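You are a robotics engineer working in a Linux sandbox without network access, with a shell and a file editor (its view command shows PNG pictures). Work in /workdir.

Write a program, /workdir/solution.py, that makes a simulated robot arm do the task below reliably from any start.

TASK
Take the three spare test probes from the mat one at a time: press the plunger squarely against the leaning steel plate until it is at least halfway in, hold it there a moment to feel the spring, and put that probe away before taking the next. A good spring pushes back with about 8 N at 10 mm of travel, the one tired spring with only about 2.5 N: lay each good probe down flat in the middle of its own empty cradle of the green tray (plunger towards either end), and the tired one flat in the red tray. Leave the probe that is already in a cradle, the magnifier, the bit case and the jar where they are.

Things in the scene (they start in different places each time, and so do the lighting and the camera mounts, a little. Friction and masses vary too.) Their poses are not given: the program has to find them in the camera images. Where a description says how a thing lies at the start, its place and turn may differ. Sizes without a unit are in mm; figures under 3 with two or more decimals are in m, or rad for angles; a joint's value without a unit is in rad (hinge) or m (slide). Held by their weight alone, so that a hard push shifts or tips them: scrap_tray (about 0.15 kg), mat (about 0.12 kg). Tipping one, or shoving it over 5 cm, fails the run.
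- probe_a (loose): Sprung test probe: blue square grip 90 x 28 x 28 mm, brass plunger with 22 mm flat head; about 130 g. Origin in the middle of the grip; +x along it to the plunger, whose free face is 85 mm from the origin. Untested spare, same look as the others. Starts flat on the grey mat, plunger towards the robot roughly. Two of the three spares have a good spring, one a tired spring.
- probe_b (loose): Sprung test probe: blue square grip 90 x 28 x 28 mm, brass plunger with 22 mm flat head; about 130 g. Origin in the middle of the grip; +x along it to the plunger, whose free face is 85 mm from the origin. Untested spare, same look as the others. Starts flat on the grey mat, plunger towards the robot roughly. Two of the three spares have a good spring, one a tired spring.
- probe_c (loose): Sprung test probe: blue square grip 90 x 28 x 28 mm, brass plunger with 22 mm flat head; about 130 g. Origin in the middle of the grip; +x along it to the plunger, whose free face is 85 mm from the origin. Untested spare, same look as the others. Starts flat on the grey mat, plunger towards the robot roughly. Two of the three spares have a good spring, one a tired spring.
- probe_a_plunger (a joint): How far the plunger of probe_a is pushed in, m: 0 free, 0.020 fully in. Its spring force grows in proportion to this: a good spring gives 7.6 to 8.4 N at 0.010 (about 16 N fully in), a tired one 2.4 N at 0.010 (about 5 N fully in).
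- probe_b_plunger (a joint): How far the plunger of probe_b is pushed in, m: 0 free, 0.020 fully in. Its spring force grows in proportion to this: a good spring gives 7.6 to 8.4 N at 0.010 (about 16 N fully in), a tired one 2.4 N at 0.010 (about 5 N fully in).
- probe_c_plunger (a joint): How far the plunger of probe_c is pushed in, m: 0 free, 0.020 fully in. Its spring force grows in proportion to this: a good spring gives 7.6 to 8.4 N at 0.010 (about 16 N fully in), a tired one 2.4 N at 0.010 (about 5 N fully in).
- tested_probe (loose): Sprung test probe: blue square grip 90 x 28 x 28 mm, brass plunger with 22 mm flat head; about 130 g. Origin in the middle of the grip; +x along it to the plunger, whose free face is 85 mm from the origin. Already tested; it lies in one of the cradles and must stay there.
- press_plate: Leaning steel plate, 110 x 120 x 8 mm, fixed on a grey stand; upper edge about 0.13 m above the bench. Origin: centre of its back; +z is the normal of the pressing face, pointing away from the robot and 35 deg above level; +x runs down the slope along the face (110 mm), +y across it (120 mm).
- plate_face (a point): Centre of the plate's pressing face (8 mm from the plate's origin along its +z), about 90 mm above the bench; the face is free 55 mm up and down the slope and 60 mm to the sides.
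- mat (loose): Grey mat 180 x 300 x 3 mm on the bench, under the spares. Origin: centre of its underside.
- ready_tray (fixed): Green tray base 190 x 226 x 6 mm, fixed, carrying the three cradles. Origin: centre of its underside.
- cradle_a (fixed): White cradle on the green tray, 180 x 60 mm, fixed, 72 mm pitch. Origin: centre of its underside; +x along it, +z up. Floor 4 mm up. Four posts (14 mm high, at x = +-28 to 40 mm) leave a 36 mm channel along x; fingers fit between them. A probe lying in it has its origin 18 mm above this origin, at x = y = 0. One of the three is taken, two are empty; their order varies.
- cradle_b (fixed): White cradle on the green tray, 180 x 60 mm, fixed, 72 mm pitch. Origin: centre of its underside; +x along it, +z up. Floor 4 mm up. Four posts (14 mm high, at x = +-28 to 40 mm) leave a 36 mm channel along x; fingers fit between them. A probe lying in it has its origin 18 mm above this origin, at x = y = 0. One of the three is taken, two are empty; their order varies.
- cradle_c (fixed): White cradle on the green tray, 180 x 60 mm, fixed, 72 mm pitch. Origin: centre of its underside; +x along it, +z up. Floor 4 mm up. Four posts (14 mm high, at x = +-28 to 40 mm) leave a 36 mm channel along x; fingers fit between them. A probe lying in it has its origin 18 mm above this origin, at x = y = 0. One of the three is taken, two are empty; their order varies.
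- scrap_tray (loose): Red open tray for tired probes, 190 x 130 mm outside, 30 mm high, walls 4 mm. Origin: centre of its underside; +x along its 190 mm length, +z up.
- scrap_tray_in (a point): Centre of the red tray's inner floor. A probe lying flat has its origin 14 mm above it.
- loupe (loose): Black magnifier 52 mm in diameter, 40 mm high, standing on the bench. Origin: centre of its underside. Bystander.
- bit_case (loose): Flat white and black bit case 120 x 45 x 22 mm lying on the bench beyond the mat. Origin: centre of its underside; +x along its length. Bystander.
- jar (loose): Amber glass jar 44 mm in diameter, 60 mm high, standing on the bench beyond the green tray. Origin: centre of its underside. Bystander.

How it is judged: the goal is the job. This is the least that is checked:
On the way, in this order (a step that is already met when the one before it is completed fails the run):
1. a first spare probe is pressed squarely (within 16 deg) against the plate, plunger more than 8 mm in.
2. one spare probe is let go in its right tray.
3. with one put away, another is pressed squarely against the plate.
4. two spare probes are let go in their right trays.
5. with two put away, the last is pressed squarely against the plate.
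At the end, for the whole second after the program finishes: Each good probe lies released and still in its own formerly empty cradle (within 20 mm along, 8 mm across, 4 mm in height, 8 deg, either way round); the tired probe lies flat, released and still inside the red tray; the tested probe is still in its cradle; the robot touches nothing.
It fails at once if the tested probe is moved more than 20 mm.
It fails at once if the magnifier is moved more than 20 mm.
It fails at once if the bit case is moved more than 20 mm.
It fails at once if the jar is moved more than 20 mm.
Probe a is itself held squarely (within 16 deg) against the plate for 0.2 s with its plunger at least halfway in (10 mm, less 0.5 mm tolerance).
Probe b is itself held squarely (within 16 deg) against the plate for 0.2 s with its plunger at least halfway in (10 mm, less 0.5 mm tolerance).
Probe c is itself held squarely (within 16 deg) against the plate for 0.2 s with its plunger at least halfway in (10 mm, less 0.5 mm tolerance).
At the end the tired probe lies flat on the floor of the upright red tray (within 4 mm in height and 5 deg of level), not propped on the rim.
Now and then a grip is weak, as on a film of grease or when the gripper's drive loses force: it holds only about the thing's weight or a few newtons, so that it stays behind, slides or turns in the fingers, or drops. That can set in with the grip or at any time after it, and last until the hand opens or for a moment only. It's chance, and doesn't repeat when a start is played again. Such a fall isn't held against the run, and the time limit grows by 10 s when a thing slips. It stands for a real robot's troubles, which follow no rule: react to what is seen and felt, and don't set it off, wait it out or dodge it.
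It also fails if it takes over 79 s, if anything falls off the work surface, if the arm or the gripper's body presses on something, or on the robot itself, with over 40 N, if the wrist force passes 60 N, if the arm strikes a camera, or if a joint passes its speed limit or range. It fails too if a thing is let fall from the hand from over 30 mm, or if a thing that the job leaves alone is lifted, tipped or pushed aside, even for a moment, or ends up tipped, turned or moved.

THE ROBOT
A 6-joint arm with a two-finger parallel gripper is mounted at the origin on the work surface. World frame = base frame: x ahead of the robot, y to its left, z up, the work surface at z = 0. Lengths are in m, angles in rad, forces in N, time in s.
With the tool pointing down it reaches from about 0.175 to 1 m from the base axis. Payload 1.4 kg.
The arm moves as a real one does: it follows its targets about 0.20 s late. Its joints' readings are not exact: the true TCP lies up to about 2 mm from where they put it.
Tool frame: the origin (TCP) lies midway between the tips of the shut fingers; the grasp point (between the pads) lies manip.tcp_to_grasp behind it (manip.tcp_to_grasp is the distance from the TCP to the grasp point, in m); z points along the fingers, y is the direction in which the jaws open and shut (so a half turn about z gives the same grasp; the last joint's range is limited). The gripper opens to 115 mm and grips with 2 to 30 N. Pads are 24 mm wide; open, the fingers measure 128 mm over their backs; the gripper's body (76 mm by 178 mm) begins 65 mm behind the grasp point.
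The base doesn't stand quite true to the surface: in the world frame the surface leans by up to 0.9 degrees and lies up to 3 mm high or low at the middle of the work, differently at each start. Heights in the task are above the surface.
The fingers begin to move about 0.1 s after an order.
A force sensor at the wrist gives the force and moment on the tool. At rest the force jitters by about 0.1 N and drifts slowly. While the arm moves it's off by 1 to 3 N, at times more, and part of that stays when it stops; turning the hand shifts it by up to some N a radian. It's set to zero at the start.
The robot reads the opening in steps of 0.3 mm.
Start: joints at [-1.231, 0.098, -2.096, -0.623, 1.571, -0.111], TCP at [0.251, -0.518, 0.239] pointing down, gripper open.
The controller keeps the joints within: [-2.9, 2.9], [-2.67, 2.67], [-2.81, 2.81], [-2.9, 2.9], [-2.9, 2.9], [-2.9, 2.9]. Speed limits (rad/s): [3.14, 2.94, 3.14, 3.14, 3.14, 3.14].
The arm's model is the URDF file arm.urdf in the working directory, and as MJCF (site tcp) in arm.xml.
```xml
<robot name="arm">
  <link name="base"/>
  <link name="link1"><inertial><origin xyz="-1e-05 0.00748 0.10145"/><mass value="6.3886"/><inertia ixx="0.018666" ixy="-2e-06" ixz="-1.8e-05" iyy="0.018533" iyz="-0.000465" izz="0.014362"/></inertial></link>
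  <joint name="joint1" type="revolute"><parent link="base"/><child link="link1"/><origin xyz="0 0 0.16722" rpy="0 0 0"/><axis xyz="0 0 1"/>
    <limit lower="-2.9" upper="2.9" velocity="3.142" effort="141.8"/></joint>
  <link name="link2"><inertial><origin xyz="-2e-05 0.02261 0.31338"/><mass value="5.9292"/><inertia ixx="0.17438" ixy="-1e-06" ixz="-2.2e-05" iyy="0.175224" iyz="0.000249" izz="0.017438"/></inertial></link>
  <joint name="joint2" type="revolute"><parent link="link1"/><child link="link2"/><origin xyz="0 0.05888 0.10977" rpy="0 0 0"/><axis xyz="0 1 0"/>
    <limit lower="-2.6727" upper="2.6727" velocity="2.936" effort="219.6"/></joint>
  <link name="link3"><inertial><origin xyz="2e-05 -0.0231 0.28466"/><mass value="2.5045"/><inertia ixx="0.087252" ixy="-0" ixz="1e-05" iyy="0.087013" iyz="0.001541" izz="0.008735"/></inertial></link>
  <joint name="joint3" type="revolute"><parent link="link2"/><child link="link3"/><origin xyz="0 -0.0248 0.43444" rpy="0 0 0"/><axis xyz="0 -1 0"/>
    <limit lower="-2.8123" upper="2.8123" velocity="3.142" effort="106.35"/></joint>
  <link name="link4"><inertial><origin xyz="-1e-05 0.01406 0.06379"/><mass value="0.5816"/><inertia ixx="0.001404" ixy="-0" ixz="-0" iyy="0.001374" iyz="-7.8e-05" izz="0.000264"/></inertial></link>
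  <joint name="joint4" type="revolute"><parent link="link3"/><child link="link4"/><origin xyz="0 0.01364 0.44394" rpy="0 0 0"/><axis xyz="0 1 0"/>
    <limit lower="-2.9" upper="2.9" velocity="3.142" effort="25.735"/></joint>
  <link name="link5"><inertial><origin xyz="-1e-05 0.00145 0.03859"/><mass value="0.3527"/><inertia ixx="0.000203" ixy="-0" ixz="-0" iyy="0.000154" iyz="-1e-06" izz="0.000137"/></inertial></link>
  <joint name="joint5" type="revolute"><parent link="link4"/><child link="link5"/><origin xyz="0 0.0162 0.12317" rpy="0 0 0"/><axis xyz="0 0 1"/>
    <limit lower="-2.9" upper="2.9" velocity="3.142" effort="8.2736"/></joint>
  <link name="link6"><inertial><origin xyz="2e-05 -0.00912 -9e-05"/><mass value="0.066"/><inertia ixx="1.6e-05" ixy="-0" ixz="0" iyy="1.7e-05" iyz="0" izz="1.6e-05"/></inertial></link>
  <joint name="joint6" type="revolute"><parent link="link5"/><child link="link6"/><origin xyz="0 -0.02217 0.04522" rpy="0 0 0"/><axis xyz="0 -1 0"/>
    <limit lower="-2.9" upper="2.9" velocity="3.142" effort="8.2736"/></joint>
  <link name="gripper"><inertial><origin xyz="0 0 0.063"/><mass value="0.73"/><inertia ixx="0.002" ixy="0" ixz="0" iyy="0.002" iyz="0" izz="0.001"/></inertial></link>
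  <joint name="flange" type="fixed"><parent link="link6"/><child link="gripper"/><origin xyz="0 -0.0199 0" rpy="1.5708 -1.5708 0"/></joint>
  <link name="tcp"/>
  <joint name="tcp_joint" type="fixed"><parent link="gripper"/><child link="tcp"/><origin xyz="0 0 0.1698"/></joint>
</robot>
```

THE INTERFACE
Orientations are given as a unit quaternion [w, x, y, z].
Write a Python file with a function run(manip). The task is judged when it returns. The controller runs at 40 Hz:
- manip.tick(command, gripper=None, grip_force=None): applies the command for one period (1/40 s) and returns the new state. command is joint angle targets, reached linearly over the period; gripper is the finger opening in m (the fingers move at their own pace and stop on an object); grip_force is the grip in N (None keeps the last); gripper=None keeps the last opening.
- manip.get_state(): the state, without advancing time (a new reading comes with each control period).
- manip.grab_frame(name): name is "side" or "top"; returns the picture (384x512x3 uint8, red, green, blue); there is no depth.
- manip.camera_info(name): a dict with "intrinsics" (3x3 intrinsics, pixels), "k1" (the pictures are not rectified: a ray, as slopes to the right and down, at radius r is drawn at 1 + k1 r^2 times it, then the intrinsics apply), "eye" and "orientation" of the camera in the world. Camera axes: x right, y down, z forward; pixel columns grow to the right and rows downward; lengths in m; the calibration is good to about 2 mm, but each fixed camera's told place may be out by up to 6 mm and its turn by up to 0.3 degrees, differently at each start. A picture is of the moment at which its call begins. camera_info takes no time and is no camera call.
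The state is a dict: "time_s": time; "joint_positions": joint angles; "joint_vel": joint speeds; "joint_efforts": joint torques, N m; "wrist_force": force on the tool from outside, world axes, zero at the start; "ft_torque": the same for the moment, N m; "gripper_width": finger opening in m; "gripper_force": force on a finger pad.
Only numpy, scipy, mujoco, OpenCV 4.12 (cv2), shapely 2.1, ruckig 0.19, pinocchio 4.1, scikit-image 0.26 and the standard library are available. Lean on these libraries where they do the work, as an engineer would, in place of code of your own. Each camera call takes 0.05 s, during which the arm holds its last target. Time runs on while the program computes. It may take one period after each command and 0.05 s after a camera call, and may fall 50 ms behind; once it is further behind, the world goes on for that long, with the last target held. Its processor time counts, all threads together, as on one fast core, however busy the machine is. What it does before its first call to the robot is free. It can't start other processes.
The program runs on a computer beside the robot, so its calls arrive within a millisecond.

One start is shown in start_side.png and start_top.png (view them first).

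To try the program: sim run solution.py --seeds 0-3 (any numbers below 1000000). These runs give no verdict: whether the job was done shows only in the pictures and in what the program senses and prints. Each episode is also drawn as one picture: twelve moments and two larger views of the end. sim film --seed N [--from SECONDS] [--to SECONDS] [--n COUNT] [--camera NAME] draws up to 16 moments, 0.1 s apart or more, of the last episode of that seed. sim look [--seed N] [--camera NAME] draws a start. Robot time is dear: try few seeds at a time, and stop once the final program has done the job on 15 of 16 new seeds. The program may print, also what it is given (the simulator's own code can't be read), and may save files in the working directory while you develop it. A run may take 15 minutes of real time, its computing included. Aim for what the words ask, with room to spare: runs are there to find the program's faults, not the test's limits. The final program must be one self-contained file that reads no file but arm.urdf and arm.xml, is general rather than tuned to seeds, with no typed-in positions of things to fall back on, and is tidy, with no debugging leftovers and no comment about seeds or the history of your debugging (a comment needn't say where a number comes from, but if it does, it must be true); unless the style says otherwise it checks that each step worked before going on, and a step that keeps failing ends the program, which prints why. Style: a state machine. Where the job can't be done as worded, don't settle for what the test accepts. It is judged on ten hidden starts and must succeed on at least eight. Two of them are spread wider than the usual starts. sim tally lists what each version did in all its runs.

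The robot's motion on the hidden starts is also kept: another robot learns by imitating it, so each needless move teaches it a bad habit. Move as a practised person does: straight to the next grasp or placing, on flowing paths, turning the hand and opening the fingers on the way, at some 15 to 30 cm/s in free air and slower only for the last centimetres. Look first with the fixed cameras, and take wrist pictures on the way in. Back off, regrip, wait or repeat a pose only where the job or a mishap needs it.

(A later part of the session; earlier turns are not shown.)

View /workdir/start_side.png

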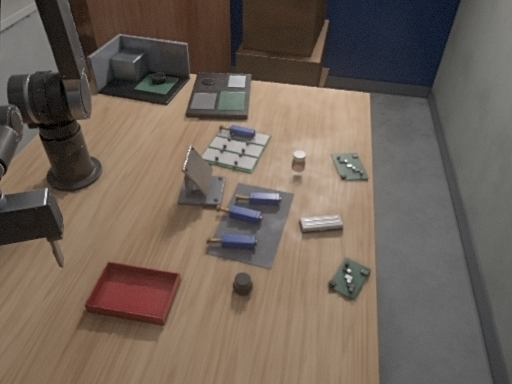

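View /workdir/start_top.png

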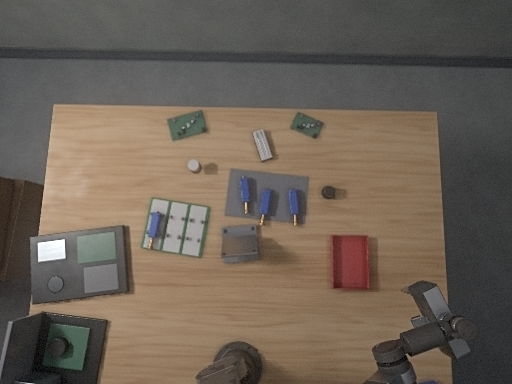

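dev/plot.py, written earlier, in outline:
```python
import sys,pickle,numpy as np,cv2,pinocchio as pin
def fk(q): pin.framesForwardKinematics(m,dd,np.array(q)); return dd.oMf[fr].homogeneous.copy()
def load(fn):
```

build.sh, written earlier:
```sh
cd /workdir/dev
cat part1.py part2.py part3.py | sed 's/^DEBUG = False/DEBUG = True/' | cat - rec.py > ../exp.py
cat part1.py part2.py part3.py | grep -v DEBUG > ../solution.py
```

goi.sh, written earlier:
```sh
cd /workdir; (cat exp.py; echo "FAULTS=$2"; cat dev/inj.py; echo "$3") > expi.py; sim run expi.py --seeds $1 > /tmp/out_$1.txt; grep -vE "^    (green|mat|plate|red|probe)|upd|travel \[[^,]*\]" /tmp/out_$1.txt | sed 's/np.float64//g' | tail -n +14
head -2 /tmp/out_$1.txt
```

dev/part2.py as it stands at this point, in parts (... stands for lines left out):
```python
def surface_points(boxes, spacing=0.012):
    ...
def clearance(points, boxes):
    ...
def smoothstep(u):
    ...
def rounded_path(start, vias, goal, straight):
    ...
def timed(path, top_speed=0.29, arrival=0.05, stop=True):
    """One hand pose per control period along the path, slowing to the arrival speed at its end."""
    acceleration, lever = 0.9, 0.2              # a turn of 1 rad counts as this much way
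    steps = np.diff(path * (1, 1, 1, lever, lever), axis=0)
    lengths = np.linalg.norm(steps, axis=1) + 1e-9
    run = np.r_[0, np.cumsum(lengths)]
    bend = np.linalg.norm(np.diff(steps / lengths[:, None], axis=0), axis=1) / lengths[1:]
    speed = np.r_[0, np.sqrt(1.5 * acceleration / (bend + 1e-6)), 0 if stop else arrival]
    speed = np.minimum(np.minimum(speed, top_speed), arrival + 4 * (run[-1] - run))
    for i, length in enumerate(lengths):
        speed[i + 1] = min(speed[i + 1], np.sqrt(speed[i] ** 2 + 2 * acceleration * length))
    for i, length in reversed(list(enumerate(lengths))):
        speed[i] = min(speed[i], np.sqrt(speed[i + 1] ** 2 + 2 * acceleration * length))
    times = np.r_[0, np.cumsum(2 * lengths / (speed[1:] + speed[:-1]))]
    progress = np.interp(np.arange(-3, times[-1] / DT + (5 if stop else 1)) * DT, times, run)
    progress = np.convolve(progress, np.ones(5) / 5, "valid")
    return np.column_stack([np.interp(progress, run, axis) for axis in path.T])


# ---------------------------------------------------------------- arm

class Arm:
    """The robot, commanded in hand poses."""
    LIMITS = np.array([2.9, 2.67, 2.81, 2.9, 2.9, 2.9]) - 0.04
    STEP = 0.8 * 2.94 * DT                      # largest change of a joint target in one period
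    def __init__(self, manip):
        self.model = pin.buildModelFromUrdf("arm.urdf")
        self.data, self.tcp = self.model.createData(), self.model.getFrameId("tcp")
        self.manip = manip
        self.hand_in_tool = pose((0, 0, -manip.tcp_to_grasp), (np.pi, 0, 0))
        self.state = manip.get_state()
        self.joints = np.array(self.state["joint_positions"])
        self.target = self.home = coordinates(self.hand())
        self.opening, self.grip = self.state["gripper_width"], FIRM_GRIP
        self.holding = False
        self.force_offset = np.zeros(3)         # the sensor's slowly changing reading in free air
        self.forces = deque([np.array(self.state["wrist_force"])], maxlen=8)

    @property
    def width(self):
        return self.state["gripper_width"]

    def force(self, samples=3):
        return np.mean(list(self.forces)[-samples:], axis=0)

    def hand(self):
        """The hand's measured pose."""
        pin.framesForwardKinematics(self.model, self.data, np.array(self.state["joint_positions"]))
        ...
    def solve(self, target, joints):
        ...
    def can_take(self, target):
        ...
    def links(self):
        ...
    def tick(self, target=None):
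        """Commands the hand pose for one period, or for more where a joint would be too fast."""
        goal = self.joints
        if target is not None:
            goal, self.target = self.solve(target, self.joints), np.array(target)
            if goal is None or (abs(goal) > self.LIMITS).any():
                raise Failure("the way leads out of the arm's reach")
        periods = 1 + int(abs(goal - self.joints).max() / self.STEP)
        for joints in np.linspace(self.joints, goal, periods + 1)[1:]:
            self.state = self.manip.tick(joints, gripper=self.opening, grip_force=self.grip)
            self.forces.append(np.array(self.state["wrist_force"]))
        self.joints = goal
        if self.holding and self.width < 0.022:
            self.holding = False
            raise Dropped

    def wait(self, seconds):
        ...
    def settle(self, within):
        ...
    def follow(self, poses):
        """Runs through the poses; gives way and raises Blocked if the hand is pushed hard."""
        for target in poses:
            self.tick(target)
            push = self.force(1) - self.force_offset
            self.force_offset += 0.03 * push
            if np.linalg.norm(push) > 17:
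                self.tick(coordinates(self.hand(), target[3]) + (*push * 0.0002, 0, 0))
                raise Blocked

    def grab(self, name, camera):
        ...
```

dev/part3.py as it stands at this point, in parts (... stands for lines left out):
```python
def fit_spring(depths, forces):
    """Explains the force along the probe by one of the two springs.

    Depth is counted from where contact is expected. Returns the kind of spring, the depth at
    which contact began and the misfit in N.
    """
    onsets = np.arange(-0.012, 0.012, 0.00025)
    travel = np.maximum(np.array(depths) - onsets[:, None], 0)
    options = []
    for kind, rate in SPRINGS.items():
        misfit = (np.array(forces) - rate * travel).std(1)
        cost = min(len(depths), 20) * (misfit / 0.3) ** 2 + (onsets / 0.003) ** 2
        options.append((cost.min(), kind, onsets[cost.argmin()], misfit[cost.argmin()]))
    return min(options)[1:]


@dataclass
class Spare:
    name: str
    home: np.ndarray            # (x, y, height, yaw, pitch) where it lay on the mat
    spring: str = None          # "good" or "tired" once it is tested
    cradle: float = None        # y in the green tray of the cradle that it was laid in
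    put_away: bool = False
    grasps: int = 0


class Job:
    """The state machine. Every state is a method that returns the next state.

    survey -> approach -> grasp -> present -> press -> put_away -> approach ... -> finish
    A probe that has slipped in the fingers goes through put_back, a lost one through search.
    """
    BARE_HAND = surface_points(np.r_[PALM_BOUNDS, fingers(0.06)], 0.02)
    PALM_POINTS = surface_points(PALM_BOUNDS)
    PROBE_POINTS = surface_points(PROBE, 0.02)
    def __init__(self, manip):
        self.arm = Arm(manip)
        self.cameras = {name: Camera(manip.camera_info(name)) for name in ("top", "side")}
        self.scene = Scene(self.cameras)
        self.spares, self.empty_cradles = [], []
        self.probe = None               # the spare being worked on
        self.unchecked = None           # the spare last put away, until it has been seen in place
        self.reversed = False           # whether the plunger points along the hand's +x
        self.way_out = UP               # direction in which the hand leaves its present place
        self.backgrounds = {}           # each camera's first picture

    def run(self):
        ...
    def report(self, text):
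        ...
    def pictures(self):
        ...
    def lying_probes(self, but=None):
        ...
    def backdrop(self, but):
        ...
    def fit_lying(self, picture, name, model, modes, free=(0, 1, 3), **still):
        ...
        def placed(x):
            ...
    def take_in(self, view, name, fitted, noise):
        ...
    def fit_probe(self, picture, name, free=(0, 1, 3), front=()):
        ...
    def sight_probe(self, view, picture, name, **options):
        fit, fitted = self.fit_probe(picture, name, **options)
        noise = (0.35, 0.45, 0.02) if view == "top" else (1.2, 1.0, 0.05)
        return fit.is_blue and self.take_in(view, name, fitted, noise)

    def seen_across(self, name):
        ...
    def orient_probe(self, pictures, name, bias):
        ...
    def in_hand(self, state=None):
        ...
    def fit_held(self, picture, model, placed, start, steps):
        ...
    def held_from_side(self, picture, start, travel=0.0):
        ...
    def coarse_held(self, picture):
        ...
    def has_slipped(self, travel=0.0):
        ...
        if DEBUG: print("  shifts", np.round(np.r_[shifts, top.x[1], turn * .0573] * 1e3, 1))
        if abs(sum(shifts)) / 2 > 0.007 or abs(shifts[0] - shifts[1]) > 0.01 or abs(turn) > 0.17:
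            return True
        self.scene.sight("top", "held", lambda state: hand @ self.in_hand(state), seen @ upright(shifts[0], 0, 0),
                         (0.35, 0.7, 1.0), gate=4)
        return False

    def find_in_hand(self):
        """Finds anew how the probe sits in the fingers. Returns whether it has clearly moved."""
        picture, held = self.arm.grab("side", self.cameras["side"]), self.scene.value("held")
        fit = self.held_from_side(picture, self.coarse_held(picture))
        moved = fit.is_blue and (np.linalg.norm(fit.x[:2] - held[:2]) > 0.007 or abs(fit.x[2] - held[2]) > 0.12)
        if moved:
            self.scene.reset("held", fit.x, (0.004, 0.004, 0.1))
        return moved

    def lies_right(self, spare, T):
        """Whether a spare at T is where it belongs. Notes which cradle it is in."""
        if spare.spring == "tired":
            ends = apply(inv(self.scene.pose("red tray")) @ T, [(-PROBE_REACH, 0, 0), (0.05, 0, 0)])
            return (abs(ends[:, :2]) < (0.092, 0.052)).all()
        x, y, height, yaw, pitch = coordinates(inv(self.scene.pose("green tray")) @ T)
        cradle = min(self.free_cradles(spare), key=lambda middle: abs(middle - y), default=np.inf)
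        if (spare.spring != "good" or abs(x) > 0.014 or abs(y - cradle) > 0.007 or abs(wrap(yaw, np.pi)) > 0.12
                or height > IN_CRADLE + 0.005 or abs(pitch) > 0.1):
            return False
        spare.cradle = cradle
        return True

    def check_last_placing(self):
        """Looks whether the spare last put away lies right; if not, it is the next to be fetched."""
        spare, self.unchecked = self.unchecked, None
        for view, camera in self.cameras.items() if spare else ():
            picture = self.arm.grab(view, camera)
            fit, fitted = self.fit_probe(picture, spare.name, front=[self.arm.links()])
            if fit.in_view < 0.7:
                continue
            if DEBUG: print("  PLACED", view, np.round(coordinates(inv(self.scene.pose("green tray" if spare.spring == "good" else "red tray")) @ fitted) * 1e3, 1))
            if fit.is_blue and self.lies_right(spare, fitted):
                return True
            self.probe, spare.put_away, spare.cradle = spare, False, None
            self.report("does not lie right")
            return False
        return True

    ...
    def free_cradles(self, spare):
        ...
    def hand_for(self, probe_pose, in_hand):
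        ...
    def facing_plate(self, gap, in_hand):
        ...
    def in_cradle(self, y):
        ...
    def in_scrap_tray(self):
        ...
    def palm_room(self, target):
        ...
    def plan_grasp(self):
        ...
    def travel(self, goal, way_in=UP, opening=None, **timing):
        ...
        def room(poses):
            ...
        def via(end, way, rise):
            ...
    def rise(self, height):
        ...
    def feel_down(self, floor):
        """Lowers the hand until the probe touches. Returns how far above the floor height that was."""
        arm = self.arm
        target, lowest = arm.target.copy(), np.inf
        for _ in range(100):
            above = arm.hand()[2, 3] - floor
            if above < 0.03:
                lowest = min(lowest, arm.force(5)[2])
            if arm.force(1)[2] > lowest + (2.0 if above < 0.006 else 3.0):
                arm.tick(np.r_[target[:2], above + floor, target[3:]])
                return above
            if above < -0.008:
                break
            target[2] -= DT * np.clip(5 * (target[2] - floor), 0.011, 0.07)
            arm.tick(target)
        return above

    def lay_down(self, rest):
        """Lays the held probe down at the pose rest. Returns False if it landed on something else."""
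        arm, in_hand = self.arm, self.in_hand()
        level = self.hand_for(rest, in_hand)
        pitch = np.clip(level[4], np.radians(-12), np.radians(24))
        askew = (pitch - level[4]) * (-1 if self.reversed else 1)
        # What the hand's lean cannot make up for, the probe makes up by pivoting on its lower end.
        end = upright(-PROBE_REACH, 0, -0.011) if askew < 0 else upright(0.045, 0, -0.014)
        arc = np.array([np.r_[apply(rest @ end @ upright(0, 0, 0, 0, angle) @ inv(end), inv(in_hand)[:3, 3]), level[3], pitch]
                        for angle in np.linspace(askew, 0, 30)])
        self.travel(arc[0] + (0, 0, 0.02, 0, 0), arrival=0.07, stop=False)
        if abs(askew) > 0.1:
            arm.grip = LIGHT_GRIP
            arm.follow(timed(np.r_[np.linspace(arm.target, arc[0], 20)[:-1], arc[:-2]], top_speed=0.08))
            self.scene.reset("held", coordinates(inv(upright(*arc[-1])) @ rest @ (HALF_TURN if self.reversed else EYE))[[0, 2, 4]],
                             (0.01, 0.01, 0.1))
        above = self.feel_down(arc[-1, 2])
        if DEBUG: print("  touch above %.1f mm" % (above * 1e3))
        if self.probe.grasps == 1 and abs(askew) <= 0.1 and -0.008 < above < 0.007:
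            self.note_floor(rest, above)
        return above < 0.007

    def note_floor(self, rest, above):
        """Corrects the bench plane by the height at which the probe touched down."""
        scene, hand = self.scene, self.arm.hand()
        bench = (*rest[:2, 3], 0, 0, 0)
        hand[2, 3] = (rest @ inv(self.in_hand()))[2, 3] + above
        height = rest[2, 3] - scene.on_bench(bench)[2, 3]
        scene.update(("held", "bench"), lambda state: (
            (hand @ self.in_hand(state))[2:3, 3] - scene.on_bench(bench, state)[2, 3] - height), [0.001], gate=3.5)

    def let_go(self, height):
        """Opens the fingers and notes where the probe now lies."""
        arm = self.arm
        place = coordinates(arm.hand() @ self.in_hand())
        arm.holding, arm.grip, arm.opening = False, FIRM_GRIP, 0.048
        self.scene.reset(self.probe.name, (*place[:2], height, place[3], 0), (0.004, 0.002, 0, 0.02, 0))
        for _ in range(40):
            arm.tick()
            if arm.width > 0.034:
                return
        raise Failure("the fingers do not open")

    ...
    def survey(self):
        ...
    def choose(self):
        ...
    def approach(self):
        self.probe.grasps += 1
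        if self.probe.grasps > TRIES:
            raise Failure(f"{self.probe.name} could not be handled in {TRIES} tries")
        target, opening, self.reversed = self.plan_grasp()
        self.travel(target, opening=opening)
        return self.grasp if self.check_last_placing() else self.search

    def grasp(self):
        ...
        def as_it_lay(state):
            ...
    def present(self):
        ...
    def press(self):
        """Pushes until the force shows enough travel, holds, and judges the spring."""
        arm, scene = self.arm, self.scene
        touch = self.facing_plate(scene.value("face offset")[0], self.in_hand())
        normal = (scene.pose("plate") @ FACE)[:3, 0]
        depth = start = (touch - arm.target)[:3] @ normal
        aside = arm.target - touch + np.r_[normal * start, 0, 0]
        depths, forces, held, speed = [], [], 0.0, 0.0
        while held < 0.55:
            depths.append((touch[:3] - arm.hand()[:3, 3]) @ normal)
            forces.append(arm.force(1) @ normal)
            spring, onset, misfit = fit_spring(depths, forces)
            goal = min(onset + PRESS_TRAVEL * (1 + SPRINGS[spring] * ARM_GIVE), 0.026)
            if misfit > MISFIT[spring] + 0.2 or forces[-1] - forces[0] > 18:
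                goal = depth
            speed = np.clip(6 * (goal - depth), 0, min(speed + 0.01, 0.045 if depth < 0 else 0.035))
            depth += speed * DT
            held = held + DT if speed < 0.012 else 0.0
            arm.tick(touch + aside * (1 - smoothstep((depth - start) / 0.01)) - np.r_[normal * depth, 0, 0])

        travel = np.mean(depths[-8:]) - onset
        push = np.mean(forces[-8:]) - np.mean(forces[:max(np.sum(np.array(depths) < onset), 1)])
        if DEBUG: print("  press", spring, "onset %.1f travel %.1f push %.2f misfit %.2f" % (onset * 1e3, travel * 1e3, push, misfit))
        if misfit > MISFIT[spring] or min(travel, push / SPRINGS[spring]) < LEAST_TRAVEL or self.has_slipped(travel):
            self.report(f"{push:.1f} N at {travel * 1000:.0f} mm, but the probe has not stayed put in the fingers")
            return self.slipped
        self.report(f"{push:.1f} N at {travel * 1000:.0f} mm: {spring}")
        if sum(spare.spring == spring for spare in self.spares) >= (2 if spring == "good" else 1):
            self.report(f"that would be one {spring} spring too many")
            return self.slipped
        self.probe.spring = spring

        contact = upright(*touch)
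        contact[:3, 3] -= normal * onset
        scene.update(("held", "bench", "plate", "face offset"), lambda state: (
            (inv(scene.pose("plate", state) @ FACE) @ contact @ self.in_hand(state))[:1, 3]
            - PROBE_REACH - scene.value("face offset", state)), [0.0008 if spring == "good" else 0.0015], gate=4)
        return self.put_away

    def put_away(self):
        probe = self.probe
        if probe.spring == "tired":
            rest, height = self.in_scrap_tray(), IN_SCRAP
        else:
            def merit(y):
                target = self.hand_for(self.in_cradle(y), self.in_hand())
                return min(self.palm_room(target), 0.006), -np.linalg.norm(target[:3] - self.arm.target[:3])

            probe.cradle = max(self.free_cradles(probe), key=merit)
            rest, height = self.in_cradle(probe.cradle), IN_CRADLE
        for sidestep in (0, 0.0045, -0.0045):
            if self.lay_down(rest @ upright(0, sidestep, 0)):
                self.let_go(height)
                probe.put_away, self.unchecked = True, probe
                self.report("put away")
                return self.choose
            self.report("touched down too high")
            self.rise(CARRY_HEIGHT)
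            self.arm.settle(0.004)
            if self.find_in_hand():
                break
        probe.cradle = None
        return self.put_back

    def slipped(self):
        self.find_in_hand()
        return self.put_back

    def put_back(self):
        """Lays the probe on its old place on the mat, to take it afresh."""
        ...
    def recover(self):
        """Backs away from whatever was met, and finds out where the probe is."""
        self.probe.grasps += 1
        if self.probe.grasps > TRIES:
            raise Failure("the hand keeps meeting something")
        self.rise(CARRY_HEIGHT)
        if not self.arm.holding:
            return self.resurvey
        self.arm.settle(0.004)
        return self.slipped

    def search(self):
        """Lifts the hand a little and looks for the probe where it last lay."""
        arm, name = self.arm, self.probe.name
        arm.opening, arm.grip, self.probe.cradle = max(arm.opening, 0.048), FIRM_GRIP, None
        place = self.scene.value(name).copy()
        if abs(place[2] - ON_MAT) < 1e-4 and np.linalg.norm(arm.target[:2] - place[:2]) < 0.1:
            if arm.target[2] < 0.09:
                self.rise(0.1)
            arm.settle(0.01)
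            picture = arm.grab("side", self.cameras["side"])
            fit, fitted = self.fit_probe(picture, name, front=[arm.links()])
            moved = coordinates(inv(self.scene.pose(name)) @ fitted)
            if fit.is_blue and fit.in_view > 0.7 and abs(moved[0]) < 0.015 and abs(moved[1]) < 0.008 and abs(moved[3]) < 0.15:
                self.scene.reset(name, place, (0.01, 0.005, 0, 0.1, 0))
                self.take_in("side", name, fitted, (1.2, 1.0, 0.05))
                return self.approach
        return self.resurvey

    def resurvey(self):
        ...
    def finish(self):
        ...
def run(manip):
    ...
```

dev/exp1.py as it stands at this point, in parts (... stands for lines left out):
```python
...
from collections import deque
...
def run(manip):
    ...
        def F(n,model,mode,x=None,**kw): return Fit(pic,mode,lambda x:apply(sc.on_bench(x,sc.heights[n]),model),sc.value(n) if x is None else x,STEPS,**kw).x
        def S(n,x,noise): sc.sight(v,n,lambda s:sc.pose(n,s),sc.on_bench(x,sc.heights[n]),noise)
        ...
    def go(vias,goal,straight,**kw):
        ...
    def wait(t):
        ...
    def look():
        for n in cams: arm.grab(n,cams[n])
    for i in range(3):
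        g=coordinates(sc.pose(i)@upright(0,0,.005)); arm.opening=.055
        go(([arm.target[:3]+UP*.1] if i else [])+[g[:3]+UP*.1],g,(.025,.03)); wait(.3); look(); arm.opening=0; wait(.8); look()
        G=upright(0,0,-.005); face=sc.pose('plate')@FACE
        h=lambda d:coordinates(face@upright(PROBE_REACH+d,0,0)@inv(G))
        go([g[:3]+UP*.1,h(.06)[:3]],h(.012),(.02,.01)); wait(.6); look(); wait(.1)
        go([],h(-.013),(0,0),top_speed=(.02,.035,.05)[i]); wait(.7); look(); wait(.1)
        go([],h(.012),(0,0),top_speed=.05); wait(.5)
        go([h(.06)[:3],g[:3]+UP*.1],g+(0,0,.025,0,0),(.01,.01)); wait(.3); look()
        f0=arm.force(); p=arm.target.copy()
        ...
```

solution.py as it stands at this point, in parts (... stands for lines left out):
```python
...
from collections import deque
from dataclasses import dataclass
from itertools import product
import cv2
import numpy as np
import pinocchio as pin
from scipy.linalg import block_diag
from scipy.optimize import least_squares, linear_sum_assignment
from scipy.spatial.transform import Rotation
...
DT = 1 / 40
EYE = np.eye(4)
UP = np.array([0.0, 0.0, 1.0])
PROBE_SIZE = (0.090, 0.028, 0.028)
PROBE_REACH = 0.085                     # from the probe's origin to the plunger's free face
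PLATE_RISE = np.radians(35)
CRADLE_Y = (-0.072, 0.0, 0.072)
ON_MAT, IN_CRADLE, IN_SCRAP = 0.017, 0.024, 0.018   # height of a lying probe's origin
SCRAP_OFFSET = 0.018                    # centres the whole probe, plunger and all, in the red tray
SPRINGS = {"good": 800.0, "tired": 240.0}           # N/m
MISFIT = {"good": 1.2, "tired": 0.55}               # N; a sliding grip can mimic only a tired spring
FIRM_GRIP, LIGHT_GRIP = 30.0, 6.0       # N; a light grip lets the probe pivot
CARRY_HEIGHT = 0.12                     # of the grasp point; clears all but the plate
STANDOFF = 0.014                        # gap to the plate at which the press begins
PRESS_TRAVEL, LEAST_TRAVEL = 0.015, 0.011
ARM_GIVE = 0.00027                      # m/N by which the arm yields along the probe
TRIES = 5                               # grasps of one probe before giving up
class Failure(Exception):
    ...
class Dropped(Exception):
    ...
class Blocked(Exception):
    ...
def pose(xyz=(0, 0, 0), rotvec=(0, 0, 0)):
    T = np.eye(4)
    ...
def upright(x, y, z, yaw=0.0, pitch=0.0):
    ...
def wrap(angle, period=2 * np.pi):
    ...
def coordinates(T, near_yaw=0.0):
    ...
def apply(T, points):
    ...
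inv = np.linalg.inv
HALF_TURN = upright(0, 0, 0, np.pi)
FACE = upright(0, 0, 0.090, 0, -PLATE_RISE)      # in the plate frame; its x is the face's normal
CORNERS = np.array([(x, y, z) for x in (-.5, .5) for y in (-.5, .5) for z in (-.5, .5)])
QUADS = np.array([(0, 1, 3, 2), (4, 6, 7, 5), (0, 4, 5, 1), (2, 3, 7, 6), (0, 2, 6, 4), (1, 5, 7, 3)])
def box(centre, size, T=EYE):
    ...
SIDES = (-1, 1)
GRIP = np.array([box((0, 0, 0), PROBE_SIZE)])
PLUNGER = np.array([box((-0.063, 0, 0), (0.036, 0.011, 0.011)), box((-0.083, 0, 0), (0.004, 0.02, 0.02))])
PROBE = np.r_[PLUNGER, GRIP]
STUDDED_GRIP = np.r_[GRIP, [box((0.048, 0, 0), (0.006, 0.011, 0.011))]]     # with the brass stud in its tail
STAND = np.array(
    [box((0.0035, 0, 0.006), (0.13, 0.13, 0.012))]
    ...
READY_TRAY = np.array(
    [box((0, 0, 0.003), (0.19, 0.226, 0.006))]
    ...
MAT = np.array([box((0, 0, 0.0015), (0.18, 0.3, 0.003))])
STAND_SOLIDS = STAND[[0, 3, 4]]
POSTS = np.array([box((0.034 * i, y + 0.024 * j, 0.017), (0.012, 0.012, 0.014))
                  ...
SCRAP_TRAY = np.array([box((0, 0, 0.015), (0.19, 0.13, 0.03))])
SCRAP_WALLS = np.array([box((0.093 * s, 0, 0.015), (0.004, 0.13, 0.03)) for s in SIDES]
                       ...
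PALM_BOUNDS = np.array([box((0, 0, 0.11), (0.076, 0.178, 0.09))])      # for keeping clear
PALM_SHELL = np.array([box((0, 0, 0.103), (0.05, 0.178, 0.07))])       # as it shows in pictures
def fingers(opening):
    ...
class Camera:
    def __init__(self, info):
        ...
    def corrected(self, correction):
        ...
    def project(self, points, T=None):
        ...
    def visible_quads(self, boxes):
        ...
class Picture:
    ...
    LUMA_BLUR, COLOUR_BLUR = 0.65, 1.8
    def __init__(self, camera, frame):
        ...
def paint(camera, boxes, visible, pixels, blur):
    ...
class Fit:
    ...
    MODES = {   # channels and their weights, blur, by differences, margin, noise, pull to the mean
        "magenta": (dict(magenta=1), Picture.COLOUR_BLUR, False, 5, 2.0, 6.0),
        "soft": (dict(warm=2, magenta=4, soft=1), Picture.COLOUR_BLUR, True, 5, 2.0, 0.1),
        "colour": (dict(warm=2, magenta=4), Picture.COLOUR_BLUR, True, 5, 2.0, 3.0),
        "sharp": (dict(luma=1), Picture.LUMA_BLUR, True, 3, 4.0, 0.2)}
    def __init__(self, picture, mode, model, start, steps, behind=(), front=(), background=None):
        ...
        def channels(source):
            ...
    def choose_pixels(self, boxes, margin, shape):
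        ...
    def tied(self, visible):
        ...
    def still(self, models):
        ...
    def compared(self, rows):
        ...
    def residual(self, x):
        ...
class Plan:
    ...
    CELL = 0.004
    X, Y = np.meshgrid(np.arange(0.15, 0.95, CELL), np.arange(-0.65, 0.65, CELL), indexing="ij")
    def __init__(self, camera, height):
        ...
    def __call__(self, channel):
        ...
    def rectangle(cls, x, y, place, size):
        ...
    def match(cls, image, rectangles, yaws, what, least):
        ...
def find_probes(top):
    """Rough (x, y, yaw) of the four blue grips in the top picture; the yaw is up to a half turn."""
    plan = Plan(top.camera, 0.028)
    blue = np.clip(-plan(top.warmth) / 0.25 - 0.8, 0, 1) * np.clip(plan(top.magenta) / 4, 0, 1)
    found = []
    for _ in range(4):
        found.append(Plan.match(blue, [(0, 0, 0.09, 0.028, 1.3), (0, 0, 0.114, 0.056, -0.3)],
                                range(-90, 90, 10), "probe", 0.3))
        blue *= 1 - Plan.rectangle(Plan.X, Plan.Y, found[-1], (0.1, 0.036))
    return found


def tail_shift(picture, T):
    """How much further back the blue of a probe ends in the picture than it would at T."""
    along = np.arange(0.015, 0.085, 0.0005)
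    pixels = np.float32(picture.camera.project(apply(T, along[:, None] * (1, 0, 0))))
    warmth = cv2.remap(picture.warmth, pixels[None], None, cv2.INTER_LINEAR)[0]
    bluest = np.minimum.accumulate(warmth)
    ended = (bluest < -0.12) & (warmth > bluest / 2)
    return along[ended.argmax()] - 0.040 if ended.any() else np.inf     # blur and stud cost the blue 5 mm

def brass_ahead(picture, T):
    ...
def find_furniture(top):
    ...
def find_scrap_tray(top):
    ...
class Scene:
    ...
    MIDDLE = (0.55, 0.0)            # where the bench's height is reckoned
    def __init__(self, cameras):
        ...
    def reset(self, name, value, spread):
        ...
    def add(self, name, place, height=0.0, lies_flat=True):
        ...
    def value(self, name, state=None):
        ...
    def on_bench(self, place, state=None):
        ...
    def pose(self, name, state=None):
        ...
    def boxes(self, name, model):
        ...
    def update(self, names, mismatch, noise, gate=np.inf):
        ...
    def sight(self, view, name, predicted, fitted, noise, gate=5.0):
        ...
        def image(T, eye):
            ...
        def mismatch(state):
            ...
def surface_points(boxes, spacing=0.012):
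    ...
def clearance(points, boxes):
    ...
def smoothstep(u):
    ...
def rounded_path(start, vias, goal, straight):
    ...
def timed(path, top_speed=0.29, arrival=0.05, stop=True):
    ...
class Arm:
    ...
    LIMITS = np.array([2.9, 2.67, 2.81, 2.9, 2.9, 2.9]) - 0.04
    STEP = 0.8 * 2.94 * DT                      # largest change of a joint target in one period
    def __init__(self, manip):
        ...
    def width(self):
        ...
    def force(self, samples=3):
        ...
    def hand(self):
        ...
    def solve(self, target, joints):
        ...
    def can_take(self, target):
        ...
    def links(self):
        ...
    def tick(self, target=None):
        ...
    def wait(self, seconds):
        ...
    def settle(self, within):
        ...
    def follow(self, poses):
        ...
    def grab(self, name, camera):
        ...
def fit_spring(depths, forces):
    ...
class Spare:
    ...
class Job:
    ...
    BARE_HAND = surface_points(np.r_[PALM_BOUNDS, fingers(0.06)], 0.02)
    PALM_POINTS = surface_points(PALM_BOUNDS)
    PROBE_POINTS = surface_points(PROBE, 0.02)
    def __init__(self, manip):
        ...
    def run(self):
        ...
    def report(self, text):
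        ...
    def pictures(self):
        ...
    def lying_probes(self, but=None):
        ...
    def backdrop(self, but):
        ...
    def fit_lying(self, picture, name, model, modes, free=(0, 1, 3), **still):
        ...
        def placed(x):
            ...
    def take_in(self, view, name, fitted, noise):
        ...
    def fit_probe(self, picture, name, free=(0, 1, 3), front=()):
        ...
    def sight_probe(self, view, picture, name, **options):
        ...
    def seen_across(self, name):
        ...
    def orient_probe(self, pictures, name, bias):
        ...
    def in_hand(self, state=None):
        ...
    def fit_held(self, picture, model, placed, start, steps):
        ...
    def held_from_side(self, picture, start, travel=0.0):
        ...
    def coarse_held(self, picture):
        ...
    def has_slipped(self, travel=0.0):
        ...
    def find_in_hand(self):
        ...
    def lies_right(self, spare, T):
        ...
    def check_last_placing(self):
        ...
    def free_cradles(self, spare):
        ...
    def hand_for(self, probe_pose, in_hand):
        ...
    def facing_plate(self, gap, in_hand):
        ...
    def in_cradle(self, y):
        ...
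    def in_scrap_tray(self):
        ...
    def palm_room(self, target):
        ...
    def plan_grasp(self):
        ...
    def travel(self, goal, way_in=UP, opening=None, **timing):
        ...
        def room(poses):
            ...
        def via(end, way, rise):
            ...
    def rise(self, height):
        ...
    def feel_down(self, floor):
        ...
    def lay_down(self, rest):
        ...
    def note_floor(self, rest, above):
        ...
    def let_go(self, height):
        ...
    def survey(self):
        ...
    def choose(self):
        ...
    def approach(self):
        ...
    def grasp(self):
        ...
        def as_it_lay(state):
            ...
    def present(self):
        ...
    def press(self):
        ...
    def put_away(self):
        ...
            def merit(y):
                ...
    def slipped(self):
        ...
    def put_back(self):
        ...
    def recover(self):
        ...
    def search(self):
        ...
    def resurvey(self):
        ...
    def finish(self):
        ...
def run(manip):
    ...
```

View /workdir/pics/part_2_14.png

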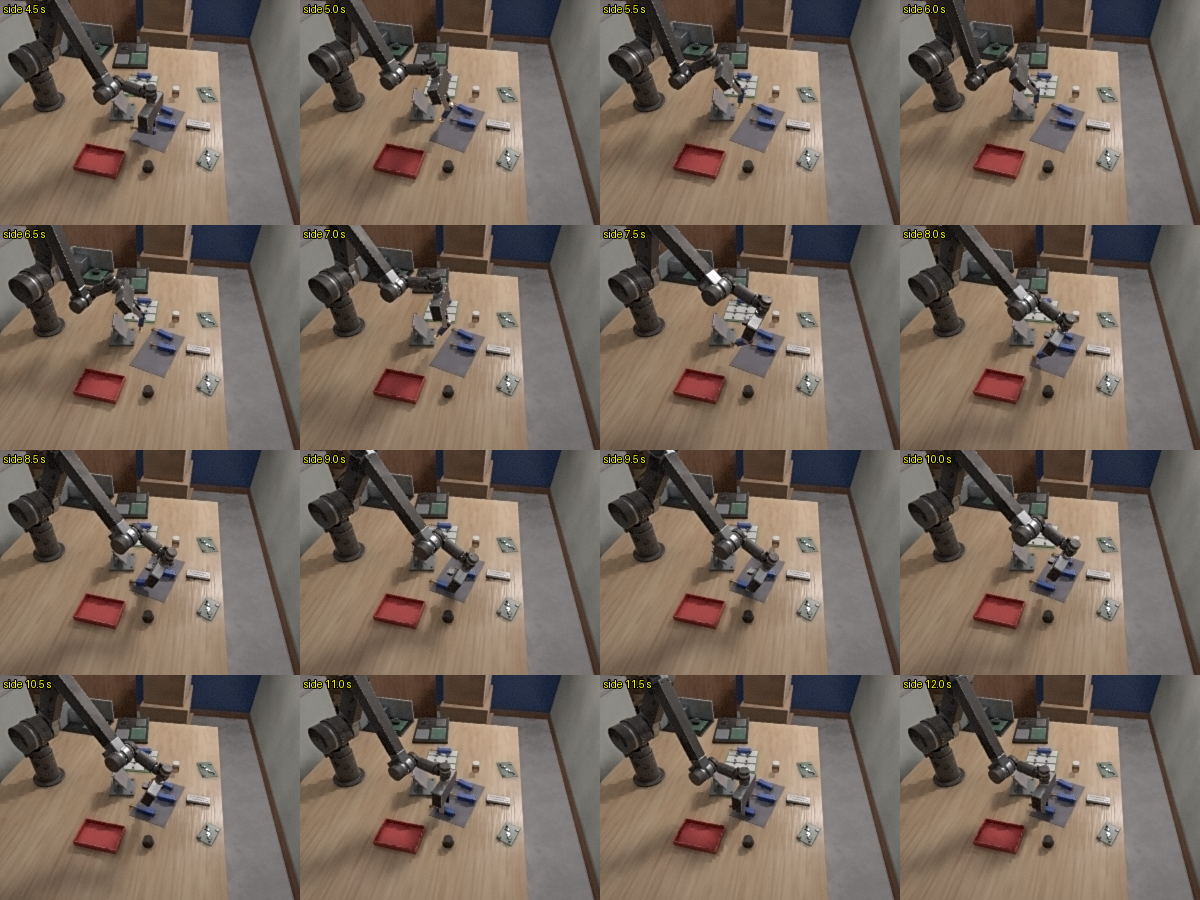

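```bash
cd /workdir/dev; python3 - <<'E'
s=open('part2.py').read()
s=s.replace('''        for target in poses:
            self.tick(target)
            push''','''        for index, target in enumerate(poses):
            self.tick(target)
            ahead = poses[min(index + 4, len(poses) - 1)] - target
            push''').replace('if np.linalg.norm(push) > 17:','if np.linalg.norm(push) > 17 and push @ ahead[:3] <= 0:').replace('if the hand is pushed hard','if the hand is pushed back hard')
open('part2.py','w').write(s)
s=open('part3.py').read()
s=s.replace('(2.0 if above < 0.006 else 3.0)','(2.5 if above < 0.006 else 4.0)').replace('0.011, 0.07)','0.011, 0.04)').replace('arrival=0.07, stop=False','arrival=0.04, stop=False').replace('arc[0] + (0, 0, 0.02, 0, 0)','arc[0] + (0, 0, 0.016, 0, 0)')
s=s.replace('> 0.007 or abs(fit.x[2] - held[2]) > 0.12)','> 0.009 or abs(fit.x[2] - held[2]) > 0.18)')
open('part3.py','w').write(s)
E
sh build.sh; sh goi.sh 12 "[('press',1,0.1,'drop'),('put_away',2,0.007,'trayoff'),('press',4,0.5,'drop')]" "
_pr=Job.palm_room
Job.palm_room=lambda s,t: _pr(s,t)-(0.15 if t[1]>.25 and t[4]<.3 else 0)
" | grep -v " held"; cd ..; sim film --seed 12 --from 5 --to 20 --n 16
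```

```text
      fit green tray [ 0.4711  0.2982  0.     -0.1193  0.    ] expl 0.41 view 0.74 warmth 0.03
      shifts [ 1.5  0.5  0.7 -0.2]
      INJECT press drop 6.1
      6.7 s  spare 3: lost from the fingers
      fit red tray [ 0.4362 -0.4144  0.      0.0649  0.    ] expl 0.96 view 1.00 warmth 0.87
      fit spare 3 [ 0.5847  0.0199  0.024  -0.3708  0.    ] expl 0.92 view 1.00 warmth -0.75
      fit spare 3 [ 0.5885  0.0199  0.0175 -0.3705  0.0012] expl 0.77 view 1.00 warmth -0.78
      shifts [-1.  -0.5  0.2  0.2]
      press tired onset 2.0 travel 15.5 push 3.92 misfit 0.20
      shifts [-2.  -1.5  0.6  0.2]
     16.6 s  spare 2: 3.9 N at 15 mm: tired
      touch above 0.3 mm
     20.3 s  spare 2: put away
      fit spare 2 [ 0.4553 -0.4128  0.018   0.0691  0.    ] expl 0.93 view 1.00 warmth -0.69
      PLACED top [18.1  0.8 18.   4.7 -0. ]
      shifts [ 1.  -1.5  0.1  0. ]
      press good onset 0.3 travel 13.4 push 11.08 misfit 0.23
      shifts [-2.  -3.   0.3  0.1]
     26.5 s  spare 3: 11.1 N at 13 mm: good
      INJECT put_away trayoff 26.5
      touch above 13.9 mm
     28.7 s  spare 3: touched down too high
      touch above 13.8 mm
     30.6 s  spare 3: touched down too high
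      touch above 13.4 mm
     32.5 s  spare 3: touched down too high
      travel [(0.01), (0.029)]
      touch above 1.8 mm
      fit spare 3 [ 0.5878 -0.1312  0.017  -0.3237  0.    ] expl 0.74 view 0.88 warmth -0.70
      travel [(0.011), (0.032)]
      touch above 13.2 mm
     41.2 s  spare 3: touched down too high
      touch above 13.0 mm
     43.1 s  spare 3: touched down too high
      touch above 12.4 mm
     45.0 s  spare 3: touched down too high
      travel [(0.01), (0.029)]
      touch above 1.0 mm
      fit spare 3 [ 0.5869 -0.1309  0.017  -0.3227  0.    ] expl 0.73 view 0.88 warmth -0.70
      travel [(0.011), (0.032)]
      touch above 13.2 mm
     53.8 s  spare 3: touched down too high
      touch above 13.0 mm
     55.7 s  spare 3: touched down too high
      touch above 12.4 mm
     57.6 s  spare 3: touched down too high
      travel [(0.01), (0.029)]
      touch above 1.2 mm
      fit spare 3 [ 0.5867 -0.1311  0.017  -0.3191  0.    ] expl 0.73 view 0.88 warmth -0.70
      travel [(0.011), (0.032)]
      touch above 13.2 mm
     66.4 s  spare 3: touched down too high
      touch above 13.0 mm
     68.3 s  spare 3: touched down too high
      touch above 12.4 mm
     70.2 s  spare 3: touched down too high
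      travel [(0.01), (0.029)]
      touch above 1.0 mm
      fit spare 3 [ 0.5867 -0.1308  0.017  -0.3248  0.    ] expl 0.73 view 0.88 warmth -0.69
    Stopped: spare 3 could not be handled in 5 tries
    log /workdir/logs/0.7180.pkl
seed 12 drawn, picture: /workdir/pics/film_21_12.png
1 run
seed 12: ran (76.33 s, 1.03 s of it while the program computed)
  peaks (forces smoothed over 0.04 s; joint_speed as a share of its limit): {'wrist_N': 34.56, 'joint_speed': 0.38}
picture: /workdir/pics/part_3_12.png
```

```bash
cd /workdir; python3 - <<'E'
import sys; sys.path.insert(0,'dev')
from plot import *
np.set_printoptions(precision=2,suppress=True)
for fn,ts in(('0.7180',(20.2,28.7,30.6,32.5,41.2,45.0)),('0.7289',(18.2,26.5,34.4))):
  d=load(f'logs/{fn}.pkl'); t=d['t']
  for a in ts:
    i=np.argmin(abs(t-a)); i=i-6+np.argmax(d['F'][i-6:i+8,2]>d['F'][i-12,2]+4); out=[]
    for j in(i,i+1,i+2):
        F=d['F'][j]-d['F'][i-8:i-2].mean(0);M=d['M'][j]-d['M'][i-8:i-2].mean(0); T=d['P'][j]; r=T[:3,2]*.158+(0,0,-.0195)
        side=-T[:3,1]; ax=np.cross(side,(0,0,1)); out+=[F,round((M-np.cross(r,F))@ax/F[2]*1e3,1)]
    print(a,T[:3,3].round(4).tolist(),round(T[2,2],2),*out)
E
```

View /workdir/pics/film_21_12.png

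```text
20.2 [0.4452, -0.4148, 0.0189] -0.94 [-0.02  1.95  5.  ] -17.6 [-1.12  2.32  8.5 ] -7.4 [-1.51  1.93  8.75] -6.9
28.7 [0.4629, 0.3107, 0.0339] -0.94 [-8.58 -8.76 30.14] 9.8 [-6.83 -3.94 31.83] 3.6 [-9.65 -4.63 35.6 ] 6.2
30.6 [0.464, 0.3158, 0.034] -0.94 [-5.36 -4.47 22.26] 9.0 [-10.31  -6.67  42.01] 3.5 [-10.4   -3.79  38.64] 0.9
32.5 [0.4614, 0.3051, 0.0321] -0.94 [-2.98 -0.6   6.91] 6.8 [-5.27 -3.86 14.7 ] 1.7 [-4.65 -4.   13.47] 4.4
41.2 [0.4635, 0.3109, 0.0331] -0.94 [-6.1  -4.99 26.87] 8.0 [-9.05 -6.34 37.64] 6.9 [-8.71 -4.07 34.72] 7.7
45.0 [0.4613, 0.3051, 0.0311] -0.94 [-4.43 -1.67 11.32] 11.5 [-4.8  -4.11 14.87] 7.1 [-5.12 -3.91 13.91] 4.0
18.2 [0.425, -0.3388, 0.0129] -1.0 [-0.81  1.1   5.49] -6.7 [-1.18  1.55  8.23] -2.6 [-1.91  1.86 10.13] 5.2
26.5 [0.4764, 0.1879, 0.0305] -1.0 [-14.42  -5.04  39.04] 8.0 [-10.71  -2.81  38.15] 7.0 [-10.18  -2.39  32.42] 6.2
34.4 [0.4786, 0.1886, 0.0303] -1.0 [-8.55 -2.3  28.68] 5.8 [-11.03  -2.86  35.9 ] 6.7 [-9.82 -2.97 36.43] 8.7
```

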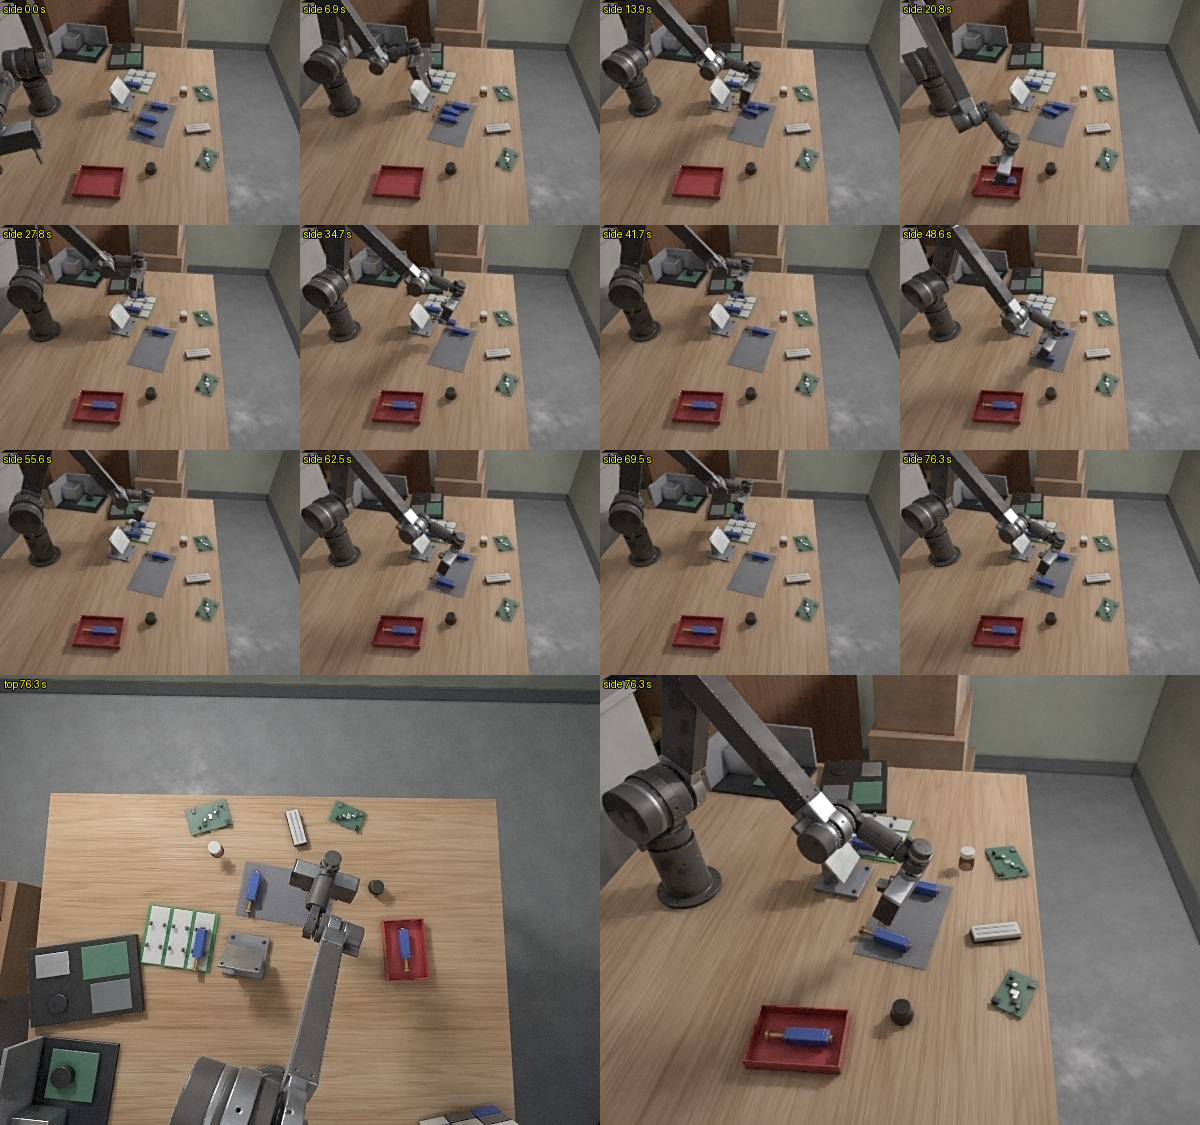

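```bash
cd /workdir/dev; python3 - <<'E'
s=open('part2.py').read()
def rep(a,b,c):
    global s
    i=s.index(a); j=s.index(b,i); s=s[:i]+c+s[j:]
s=s.replace('self.forces = deque([np.array(self.state["wrist_force"])], maxlen=8)','self.loads = deque([np.zeros(6)], maxlen=10)       # recent wrist forces and moments')
s=s.replace('self.forces.append(np.array(self.state["wrist_force"]))','self.loads.append(np.r_[self.state["wrist_force"], self.state["ft_torque"]])')
rep('    def force(','    def hand(','''    def force(self, samples=1):
        return np.mean(list(self.loads)[-samples:], axis=0)[:3]

    def touched_side(self):
        """Just after touching down: +1 if the support is on the hand's +y side, else -1."""
        force, moment = np.split(self.loads[-1] - np.mean(list(self.loads)[:6], axis=0), 2)
        hand = self.hand()
        lever = -self.FLANGE * hand[:3, 2] - 0.02 * UP      # from the flange to the probe's underside
        return np.sign((moment - np.cross(lever, force)) @ np.cross(hand[:3, 1], UP))

''')
s=s.replace('''    STEP = 0.8''','''    FLANGE = 0.158                              # height of the wrist flange above the grasp point
    STEP = 0.8''').replace('self.force(1)','self.force()')
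open('part2.py','w').write(s)
s=open('part3.py').read()
s=s.replace('arm.force(1)','arm.force()')
s=s.replace('''Returns False if it landed on something else."""''','''Returns how far above it touched."""''')
rep('        return above < 0.007\n','\n    def note_floor','        return above\n')
rep('        for sidestep in (0','    def slipped','''        for _ in range(4):
            above = self.lay_down(rest)
            if above < 0.007:
                self.let_go(height)
                probe.put_away, self.unchecked = True, probe
                self.report("put away")
                return self.choose
            if probe.spring == "tired" or above < 0.01:
                break
            self.report("landed on a post")
            rest = rest @ upright(0, -0.004 * self.arm.touched_side(), 0)
        self.report("does not come down flat")
        probe.cradle = None
        return self.recover

''')
s=s.replace('(0.004, 0.002, 0, 0.02, 0)','(0.003, 0.001, 0, 0.02, 0)')
s=s.replace('''self.lies_right(spare, fitted):
                return True''','''self.lies_right(spare, fitted):
                self.take_in(view, spare.name, fitted, self.PROBE_NOISE[view])
                return True''')
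s=s.replace('''        noise = (0.35, 0.45, 0.02) if view == "top" else (1.2, 1.0, 0.05)
        return fit.is_blue and self.take_in(view, name, fitted, noise)''','''        return fit.is_blue and self.take_in(view, name, fitted, self.PROBE_NOISE[view])''').replace('fitted, (1.2, 1.0, 0.05))','fitted, self.PROBE_NOISE["side"])')
s=s.replace('    BARE_HAND =','    PROBE_NOISE = {"top": (0.35, 0.45, 0.02), "side": (1.2, 1.0, 0.05)}\n    BARE_HAND =')
rep('    def find_in_hand','    def lies_right','''    def find_in_hand(self):
        """Finds anew how the probe sits in the fingers."""
        picture = self.arm.grab("side", self.cameras["side"])
        fit = self.held_from_side(picture, self.coarse_held(picture))
        if fit.is_blue:
            self.scene.reset("held", fit.x, (0.004, 0.004, 0.1))

''')
s=s.replace('''        self.probe.grasps += 1
        if self.probe.grasps > TRIES:
            raise Failure("the hand keeps meeting something")
''','''        self.knocks += 1
        if self.knocks > 3:
            raise Failure("the hand keeps meeting something")
''').replace("        self.backgrounds = {} ","        self.knocks = 0\n        self.backgrounds = {} ")
open('part3.py','w').write(s)
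E
sh build.sh; sh goi.sh 12 "[('put_away',2,-0.008,'trayoff'),('press',5,0.55,'drop')]" "
_pb=Job.put_back; _g=Job.grasp; _pg=Job.plan_grasp; C={}
def g(s):
    r=_g(s)
    if not C:
        C['h']=s.probe.home.copy(); s.probe.home[3]+=2.5; return s.put_back
    return r
def pg(s):
    if C and 'f' not in C:
        C['f']=1; s.probe.home=C['h']; ct=s.arm.can_take; s.arm.can_take=lambda t:abs(t[3])<1.6 and ct(t)
        r=_pg(s); s.arm.can_take=ct; print('reversed',r); return r
    return _pg(s)
Job.grasp=g; Job.plan_grasp=pg
" | grep -v " held"
```

```text
      fit green tray [ 0.4711  0.2982  0.     -0.1193  0.    ] expl 0.41 view 0.74 warmth 0.03
      touch above 0.3 mm
      fit spare 3 [ 0.5849 -0.1293  0.017   2.1871  0.    ] expl 0.73 view 0.91 warmth -0.59
    reversed (array([ 0.58853051, -0.13544645,  0.02324221, -0.95242209, -0.00792987]), (0.06), True)
     12.7 s  spare 3: this grip does not suit the job
      touch above 0.3 mm
      fit spare 3 [ 0.5866 -0.1299  0.017   0.2119  0.    ] expl 0.83 view 0.96 warmth -0.68
      shifts [-1.5 -2.5  0.  -0.1]
      press good onset 1.3 travel 14.4 push 11.73 misfit 0.24
      shifts [-2.5 -2.5  0.   0.1]
     24.0 s  spare 3: 11.7 N at 14 mm: good
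      touch above -0.2 mm
     27.0 s  spare 3: put away
      fit spare 3 [ 0.4723  0.3007  0.024  -0.118   0.    ] expl 0.93 view 1.00 warmth -0.70
      PLACED top [ 1.3  0.2 24.  11.5 -0. ]
      shifts [ 0.5 -1.   0.2  0.1]
      press good onset 1.3 travel 14.2 push 11.10 misfit 0.27
      shifts [-1.5 -2.5  0.2 -0.1]
     32.8 s  spare 1: 11.1 N at 14 mm: good
      INJECT put_away trayoff 32.7
      touch above 13.6 mm
     35.2 s  spare 1: landed on a post
      touch above -0.2 mm
     36.9 s  spare 1: put away
      fit spare 1 [ 0.4822  0.3686  0.024  -0.1282  0.    ] expl 0.88 view 1.00 warmth -0.73
      PLACED top [ 1.6 76.6 24.   2.2 -0. ]
      shifts [ 1.  -2.  -0.2 -0. ]
      press tired onset -0.5 travel 14.8 push 3.54 misfit 0.24
      shifts [-1.5 -3.  -0.2  0.1]
     43.0 s  spare 2: 3.5 N at 15 mm: tired
      touch above -0.3 mm
     46.8 s  spare 2: put away
      fit spare 2 [ 0.4546 -0.414   0.018   0.0805  0.    ] expl 0.55 view 0.23 warmth -0.57
      fit spare 2 [ 0.4582 -0.4142  0.018   0.061   0.    ] expl 0.87 view 1.00 warmth -0.56
      PLACED side [21.5 -0.7 18.  -5.4 -0. ]
    All three spares are tested and put away.
    log /workdir/logs/0.7180.pkl
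seed 12 drawn, picture: /workdir/pics/film_22_12.png
1 run
seed 12: ran (49.12 s, 1.39 s of it while the program computed)
  peaks (forces smoothed over 0.04 s; joint_speed as a share of its limit): {'wrist_N': 20.88, 'joint_speed': 0.48}
```

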